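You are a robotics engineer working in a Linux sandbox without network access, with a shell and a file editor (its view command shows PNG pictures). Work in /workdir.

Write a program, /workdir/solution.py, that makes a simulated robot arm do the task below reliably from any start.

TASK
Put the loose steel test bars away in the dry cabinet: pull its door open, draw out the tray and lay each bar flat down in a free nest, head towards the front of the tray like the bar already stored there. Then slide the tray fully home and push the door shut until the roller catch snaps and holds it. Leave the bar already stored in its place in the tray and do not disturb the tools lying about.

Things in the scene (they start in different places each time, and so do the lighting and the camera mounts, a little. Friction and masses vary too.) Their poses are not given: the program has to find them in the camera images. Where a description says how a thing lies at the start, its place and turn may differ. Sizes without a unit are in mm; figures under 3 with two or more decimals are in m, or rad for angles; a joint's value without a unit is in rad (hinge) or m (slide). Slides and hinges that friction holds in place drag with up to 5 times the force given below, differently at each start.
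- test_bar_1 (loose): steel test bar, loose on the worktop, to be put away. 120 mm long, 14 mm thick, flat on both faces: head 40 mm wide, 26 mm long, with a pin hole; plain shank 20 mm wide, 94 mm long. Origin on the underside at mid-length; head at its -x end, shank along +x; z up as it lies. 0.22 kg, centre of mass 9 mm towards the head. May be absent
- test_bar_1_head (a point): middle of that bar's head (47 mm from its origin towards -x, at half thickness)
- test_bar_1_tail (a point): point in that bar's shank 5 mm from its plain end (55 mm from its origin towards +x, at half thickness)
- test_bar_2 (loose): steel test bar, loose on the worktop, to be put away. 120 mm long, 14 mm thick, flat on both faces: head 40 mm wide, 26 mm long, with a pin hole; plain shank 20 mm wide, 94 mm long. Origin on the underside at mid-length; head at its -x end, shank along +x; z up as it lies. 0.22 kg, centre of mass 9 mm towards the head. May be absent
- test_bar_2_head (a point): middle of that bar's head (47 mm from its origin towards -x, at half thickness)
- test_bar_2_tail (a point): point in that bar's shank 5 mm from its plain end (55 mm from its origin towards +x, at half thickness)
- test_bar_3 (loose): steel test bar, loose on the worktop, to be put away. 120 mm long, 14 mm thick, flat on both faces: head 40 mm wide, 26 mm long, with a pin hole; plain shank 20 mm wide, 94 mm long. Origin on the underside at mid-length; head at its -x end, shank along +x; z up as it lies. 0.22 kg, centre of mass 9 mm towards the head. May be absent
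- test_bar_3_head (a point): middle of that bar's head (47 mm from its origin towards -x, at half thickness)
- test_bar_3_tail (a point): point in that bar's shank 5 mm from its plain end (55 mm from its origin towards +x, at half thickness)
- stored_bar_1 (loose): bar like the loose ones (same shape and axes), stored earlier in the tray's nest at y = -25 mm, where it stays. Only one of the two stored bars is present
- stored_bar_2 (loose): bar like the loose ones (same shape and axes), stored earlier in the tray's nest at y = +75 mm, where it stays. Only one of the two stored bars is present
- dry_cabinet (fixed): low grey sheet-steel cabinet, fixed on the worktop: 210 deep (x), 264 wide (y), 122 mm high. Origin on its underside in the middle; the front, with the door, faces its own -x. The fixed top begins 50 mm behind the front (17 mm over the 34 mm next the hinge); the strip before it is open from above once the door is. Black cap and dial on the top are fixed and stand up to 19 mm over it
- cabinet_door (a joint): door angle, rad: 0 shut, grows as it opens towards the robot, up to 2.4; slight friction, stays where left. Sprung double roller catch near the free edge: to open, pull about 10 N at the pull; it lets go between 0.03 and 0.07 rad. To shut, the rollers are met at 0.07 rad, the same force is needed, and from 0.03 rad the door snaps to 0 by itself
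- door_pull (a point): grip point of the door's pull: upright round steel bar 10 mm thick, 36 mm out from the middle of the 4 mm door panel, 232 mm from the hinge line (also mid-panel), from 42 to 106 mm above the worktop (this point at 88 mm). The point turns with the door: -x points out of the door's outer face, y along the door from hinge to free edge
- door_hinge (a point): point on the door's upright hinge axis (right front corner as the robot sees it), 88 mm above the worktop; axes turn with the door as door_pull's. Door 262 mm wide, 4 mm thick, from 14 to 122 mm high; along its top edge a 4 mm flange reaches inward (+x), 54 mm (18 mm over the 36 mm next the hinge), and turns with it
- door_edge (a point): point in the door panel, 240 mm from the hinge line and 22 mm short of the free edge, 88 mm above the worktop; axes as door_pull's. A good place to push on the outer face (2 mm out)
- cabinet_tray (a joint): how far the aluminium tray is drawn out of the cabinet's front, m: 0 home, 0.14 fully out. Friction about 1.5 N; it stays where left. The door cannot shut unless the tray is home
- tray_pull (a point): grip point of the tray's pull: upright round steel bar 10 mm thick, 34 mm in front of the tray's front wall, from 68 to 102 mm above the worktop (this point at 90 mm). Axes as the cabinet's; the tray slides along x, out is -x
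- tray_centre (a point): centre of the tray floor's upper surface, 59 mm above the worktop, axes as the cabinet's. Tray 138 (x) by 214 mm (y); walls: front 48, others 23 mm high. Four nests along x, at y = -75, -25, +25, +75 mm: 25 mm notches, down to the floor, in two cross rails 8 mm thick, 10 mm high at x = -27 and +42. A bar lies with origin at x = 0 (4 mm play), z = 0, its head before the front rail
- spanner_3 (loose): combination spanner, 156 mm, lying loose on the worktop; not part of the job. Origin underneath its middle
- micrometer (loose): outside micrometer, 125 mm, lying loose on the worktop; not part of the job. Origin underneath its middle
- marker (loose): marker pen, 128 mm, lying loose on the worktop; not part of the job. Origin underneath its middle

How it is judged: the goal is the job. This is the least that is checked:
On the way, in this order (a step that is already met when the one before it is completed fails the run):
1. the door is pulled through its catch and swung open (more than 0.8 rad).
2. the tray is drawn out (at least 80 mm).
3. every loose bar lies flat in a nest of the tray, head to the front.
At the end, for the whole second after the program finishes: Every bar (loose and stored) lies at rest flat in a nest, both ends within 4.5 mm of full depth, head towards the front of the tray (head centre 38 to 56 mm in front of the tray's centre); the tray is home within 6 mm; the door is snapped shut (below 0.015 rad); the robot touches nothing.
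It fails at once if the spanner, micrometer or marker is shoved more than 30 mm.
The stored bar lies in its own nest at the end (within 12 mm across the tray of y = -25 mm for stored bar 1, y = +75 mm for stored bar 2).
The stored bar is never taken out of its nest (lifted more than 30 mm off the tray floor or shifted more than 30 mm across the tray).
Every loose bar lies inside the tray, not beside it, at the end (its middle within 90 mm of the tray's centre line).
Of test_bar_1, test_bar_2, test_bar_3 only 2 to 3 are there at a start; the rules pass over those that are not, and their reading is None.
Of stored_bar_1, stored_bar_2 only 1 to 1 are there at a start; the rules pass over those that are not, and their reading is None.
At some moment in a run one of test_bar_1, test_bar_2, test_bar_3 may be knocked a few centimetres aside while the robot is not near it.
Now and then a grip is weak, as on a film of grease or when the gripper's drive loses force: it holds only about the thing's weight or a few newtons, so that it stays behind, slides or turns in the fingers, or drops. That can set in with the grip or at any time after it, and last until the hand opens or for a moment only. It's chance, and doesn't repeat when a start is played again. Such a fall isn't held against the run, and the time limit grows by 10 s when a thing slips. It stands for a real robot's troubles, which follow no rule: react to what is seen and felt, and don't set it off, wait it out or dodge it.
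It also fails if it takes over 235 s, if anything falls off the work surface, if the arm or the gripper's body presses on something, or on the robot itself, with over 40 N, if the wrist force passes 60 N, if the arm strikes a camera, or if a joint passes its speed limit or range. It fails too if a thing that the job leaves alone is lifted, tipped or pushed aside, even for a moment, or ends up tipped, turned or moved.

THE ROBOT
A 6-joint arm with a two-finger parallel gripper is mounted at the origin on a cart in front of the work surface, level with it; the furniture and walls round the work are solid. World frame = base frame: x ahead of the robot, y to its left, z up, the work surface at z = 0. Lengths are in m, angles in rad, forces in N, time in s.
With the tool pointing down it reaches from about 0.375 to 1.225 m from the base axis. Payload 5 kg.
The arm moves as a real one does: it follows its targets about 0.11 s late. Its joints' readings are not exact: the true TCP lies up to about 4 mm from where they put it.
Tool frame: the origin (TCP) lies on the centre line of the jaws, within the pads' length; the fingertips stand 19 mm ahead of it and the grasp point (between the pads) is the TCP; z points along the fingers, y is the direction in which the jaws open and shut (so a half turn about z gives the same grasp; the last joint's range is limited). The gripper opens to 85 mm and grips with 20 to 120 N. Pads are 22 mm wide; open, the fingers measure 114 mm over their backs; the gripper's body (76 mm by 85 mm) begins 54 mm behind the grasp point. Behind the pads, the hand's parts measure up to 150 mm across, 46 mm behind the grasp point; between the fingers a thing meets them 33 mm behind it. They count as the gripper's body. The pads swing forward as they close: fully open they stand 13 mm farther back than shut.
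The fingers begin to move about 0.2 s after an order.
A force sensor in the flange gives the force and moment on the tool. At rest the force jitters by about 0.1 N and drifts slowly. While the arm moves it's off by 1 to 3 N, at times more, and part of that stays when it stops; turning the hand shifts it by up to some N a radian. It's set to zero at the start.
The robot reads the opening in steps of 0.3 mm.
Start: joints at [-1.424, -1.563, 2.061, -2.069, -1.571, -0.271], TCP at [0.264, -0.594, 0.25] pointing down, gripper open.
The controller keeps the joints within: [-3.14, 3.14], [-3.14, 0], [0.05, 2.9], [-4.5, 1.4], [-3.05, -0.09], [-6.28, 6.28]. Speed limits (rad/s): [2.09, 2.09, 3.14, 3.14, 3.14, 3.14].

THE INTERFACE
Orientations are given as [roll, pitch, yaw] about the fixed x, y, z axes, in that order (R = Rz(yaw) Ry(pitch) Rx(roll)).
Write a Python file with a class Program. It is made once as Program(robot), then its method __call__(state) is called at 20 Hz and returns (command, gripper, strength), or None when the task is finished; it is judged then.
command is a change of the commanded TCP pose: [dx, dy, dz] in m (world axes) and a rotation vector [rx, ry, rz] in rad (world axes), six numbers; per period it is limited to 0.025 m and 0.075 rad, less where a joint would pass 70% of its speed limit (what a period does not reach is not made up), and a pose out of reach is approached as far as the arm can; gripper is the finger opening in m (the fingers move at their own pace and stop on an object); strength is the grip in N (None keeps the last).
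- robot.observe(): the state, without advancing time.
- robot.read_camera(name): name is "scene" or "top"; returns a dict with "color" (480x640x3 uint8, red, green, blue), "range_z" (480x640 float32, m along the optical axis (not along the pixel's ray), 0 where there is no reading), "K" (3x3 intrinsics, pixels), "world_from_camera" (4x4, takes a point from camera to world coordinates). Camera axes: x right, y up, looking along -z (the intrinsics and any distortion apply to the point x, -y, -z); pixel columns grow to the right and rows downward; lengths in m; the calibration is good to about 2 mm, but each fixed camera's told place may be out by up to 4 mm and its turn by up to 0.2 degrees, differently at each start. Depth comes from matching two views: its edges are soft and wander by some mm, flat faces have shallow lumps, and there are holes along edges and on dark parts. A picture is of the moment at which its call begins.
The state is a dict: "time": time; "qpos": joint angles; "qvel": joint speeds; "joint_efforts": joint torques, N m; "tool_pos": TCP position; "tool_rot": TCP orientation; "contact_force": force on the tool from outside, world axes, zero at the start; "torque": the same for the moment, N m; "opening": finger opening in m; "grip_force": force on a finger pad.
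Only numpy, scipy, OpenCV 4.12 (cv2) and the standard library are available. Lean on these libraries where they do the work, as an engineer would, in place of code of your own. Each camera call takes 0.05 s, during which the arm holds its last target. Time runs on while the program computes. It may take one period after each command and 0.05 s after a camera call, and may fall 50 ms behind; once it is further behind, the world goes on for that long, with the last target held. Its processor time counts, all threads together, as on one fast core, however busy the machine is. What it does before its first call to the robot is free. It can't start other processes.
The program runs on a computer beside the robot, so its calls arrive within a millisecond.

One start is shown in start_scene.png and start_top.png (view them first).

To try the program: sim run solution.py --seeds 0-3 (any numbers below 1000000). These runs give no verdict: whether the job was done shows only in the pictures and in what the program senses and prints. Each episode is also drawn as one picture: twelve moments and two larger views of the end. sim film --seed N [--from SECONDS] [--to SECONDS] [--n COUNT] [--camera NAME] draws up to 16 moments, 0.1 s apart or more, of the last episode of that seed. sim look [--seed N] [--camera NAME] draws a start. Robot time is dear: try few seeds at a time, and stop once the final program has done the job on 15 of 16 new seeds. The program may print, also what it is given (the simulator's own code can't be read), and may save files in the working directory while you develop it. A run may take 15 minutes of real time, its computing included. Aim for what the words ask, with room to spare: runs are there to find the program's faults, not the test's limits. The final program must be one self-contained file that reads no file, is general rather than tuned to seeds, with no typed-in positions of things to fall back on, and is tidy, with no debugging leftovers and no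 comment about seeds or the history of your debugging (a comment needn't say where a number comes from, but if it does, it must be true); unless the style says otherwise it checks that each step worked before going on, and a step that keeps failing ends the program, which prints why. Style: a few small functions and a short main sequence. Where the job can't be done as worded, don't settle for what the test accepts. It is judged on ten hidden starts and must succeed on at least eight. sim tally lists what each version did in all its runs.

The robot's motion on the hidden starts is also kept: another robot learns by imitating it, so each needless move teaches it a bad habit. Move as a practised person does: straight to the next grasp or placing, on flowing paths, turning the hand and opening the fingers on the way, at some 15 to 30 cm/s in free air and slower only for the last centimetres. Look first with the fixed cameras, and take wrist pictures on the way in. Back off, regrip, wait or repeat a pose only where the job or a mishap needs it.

View /workdir/start_scene.png

View /workdir/start_top.png

```bash
cd /workdir; ls -la; sim --help; sim run --help; sim look --help; sim film --help; nproc; python3 -c "import numpy, scipy, cv2; print(numpy.__version__, scipy.__version__)"; python3 -c "import matplotlib"
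```

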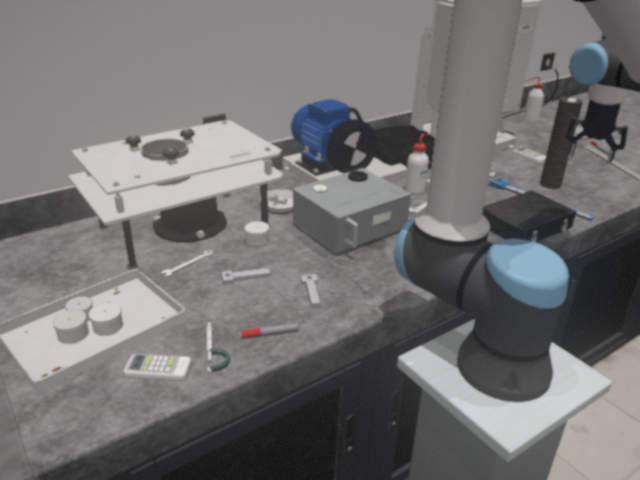

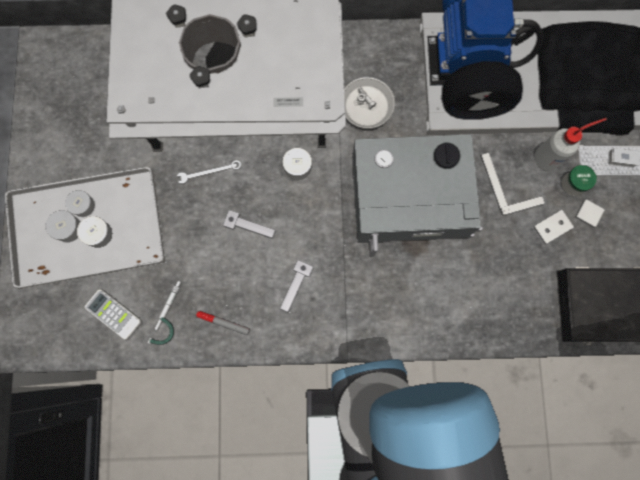

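```text
total 804
drwxr-xr-x  3 agent agent   4096 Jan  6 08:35 .
drwxr-xr-x 23 root  root    4096 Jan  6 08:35 ..
drwxr-xr-x  2 agent agent   4096 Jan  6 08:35 pics
-rw-r--r--  1 agent agent 401427 Jan  1  1970 start_scene.png
-rw-r--r--  1 agent agent 402286 Jan  1  1970 start_top.png
usage: sim [-h] {run,look,film,tally} ...

positional arguments:
  {run,look,film,tally}

options:
  -h, --help            show this help message and exit
usage: sim run [-h] [--seeds SEEDS] [--film] program

positional arguments:
  program

options:
  -h, --help     show this help message and exit
  --seeds SEEDS
  --film
usage: sim look [-h] [--seed SEED] [--camera CAMERA]

options:
  -h, --help       show this help message and exit
  --seed SEED
  --camera CAMERA
usage: sim film [-h] [--seed SEED] [--from START] [--to STOP] [--n N]
                [--camera CAMERA]

options:
  -h, --help       show this help message and exit
  --seed SEED
  --from START
  --to STOP
  --n N
  --camera CAMERA
4
2.3.5 1.16.1
Traceback (most recent call last):
  File "<string>", line 1, in <module>
    import matplotlib
ModuleNotFoundError: No module named 'matplotlib'
```

```bash
cd /workdir; mkdir -p data; cat > grab.py <<'E'
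import numpy as np, os, pickle, glob
class Program:
    def __init__(s, robot):
        d={'state':robot.observe()}
        for n in ('top','scene'):
            d[n]=[robot.read_camera(n) for _ in range(4)]
        import time
        k=len(glob.glob('/workdir/data/g*.pkl'))
        pickle.dump(d,open('data/g%d_%d.pkl'%(time.time()*1000,os.getpid()),'wb'))
        print(d['state'], d['top'][0]['K'], d['top'][0]['world_from_camera'],d['scene'][0]['K'], d['scene'][0]['world_from_camera'])
    def __call__(s, st): return None
E
time sim run grab.py --seeds 0-1; ls data pics; sim tally
```

```text
seed 0: ran (1.7 s)
  peaks (forces smoothed over 0.04 s; joint_speed as a share of its limit): {'wrist_N': 0.02, 'joint_speed': 0.0}
  printed:
    {'time': 0.0, 'qpos': array([-1.42400554, -1.56330287,  2.06121046, -2.06879788, -1.57080054,
           -0.27101448]), 'qvel': array([ 4.88250973e-04, -1.07372220e-04, -6.57953919e-04, -6.76940696e-04,
           -5.96777255e-04,  9.00421546e-06]), 'joint_efforts': array([ 4.65798621e-03, -4.21674006e+01, -4.14548689e+01, -4.13326208e+00,
           -7.93135293e-03,  2.14738456e-03]), 'tool_pos': array([ 0.26373144, -0.59410505,  0.25034119]), 'tool_rot': array([ 3.14156344e+00, -8.94032230e-05, -1.15299105e+00]), 'contact_force': array([0., 0., 0.]), 'torque': array([-3.11766288e-05, -4.38665128e-04,  2.65353098e-04]), 'grip_force': 0.0, 'opening': 0.085408} [[588.66274564   0.         325.84118623]
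     [  0.         588.66274564 241.45550929]
     [  0.           0.           1.        ]] [[ 0.0040111   0.98328797 -0.18201283  0.2993075 ]
     [-0.99998885  0.00439754  0.00171965  0.14391673]
     [ 0.00249132  0.1820039   0.98329465  1.37355849]
     [ 0.          0.          0.          1.        ]] [[579.80956791   0.         311.15650992]
     [  0.         579.80956791 241.40787851]
     [  0.           0.           1.        ]] [[-0.57498713  0.40300909 -0.7120207  -0.53537149]
     [-0.81780401 -0.30885994  0.48559462  0.82075021]
     [-0.02421563  0.86150404  0.50717294  0.81805446]
     [ 0.          0.          0.          1.        ]]
seed 1: ran (1.7 s)
  peaks (forces smoothed over 0.04 s; joint_speed as a share of its limit): {'wrist_N': 0.02, 'joint_speed': 0.0}
  printed:
    {'time': 0.0, 'qpos': array([-1.42399883, -1.56329672,  2.06120111, -2.06880456, -1.57079865,
           -0.27099674]), 'qvel': array([-3.04554145e-05,  2.58279608e-04, -5.47322788e-04, -3.95977235e-04,
            8.46620711e-04,  6.63492558e-04]), 'joint_efforts': array([ 5.83270213e-03, -4.21745041e+01, -4.14521878e+01, -4.13245760e+00,
           -1.94526205e-03,  5.02511728e-03]), 'tool_pos': array([ 0.263737  , -0.59411045,  0.25034395]), 'tool_rot': array([ 3.14156262e+00, -9.94322430e-05, -1.15300209e+00]), 'contact_force': array([0., 0., 0.]), 'torque': array([0.00508438, 0.00338939, 0.00191585]), 'grip_force': 0.0, 'opening': 0.085408} [[588.66274564   0.         325.84118623]
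     [  0.         588.66274564 241.45550929]
     [  0.           0.           1.        ]] [[-0.01915771  0.98730972 -0.15764676  0.30155728]
     [-0.99980402 -0.01813073  0.00795009  0.13247117]
     [ 0.00499095  0.15776817  0.98746357  1.37066272]
     [ 0.          0.          0.          1.        ]] [[579.80956791   0.         311.15650992]
     [  0.         579.80956791 241.40787851]
     [  0.           0.           1.        ]] [[-0.54825203  0.42142304 -0.72237271 -0.52006562]
     [-0.83630147 -0.28083228  0.47088543  0.83855085]
     [-0.00442361  0.86228525  0.50640357  0.82263902]
     [ 0.          0.          0.          1.        ]]
2 run
data:
g1799224635858_869.pkl
g1799224635943_868.pkl

pics:
version 1, grab.py: 2 runs, on seeds 0-1; peak wrist force 0 N, highest fall 0 mm, largest shift of a thing to be left alone 0 mm
The program as it stands hasn't run.

real	0m7.159s
user	0m0.020s
sys	0m0.004s
```

```bash
cd /workdir; rm data/*; sed -i "s/        print(d\['state.*/        print(fn)/; s/pickle.dump(d,open(\(.*\),'wb'))/fn=\1; pickle.dump(d,open(fn,'wb'))/" grab.py; sim run grab.py --seeds 0-11 > grab.log; python3 - <<'E'
import re,os
t=open('grab.log').read()
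for s,f in re.findall(r'seed (\d+):.*?(data/g\S+)',t,re.S): os.rename(f,f'data/s{s}.pkl')
import pickle,cv2,numpy as np
ims=[pickle.load(open(f'data/s{s}.pkl','rb'))['top'][0]['color'][:400,:,::-1] for s in range(12)]
cv2.imwrite('m.png',np.vstack([np.hstack(ims[i:i+3]) for i in range(0,12,3)]))
ims=[pickle.load(open(f'data/s{s}.pkl','rb'))['scene'][0]['color'][:400,:,::-1] for s in range(12)]
cv2.imwrite('m2.png',np.vstack([np.hstack(ims[i:i+3]) for i in range(0,12,3)]))
E
ls data pics
```

View /workdir/m.png

View /workdir/m2.png

```text
data:
s0.pkl
s1.pkl
s10.pkl
s11.pkl
s2.pkl
s3.pkl
s4.pkl
s5.pkl
s6.pkl
s7.pkl
s8.pkl
s9.pkl

pics:
```

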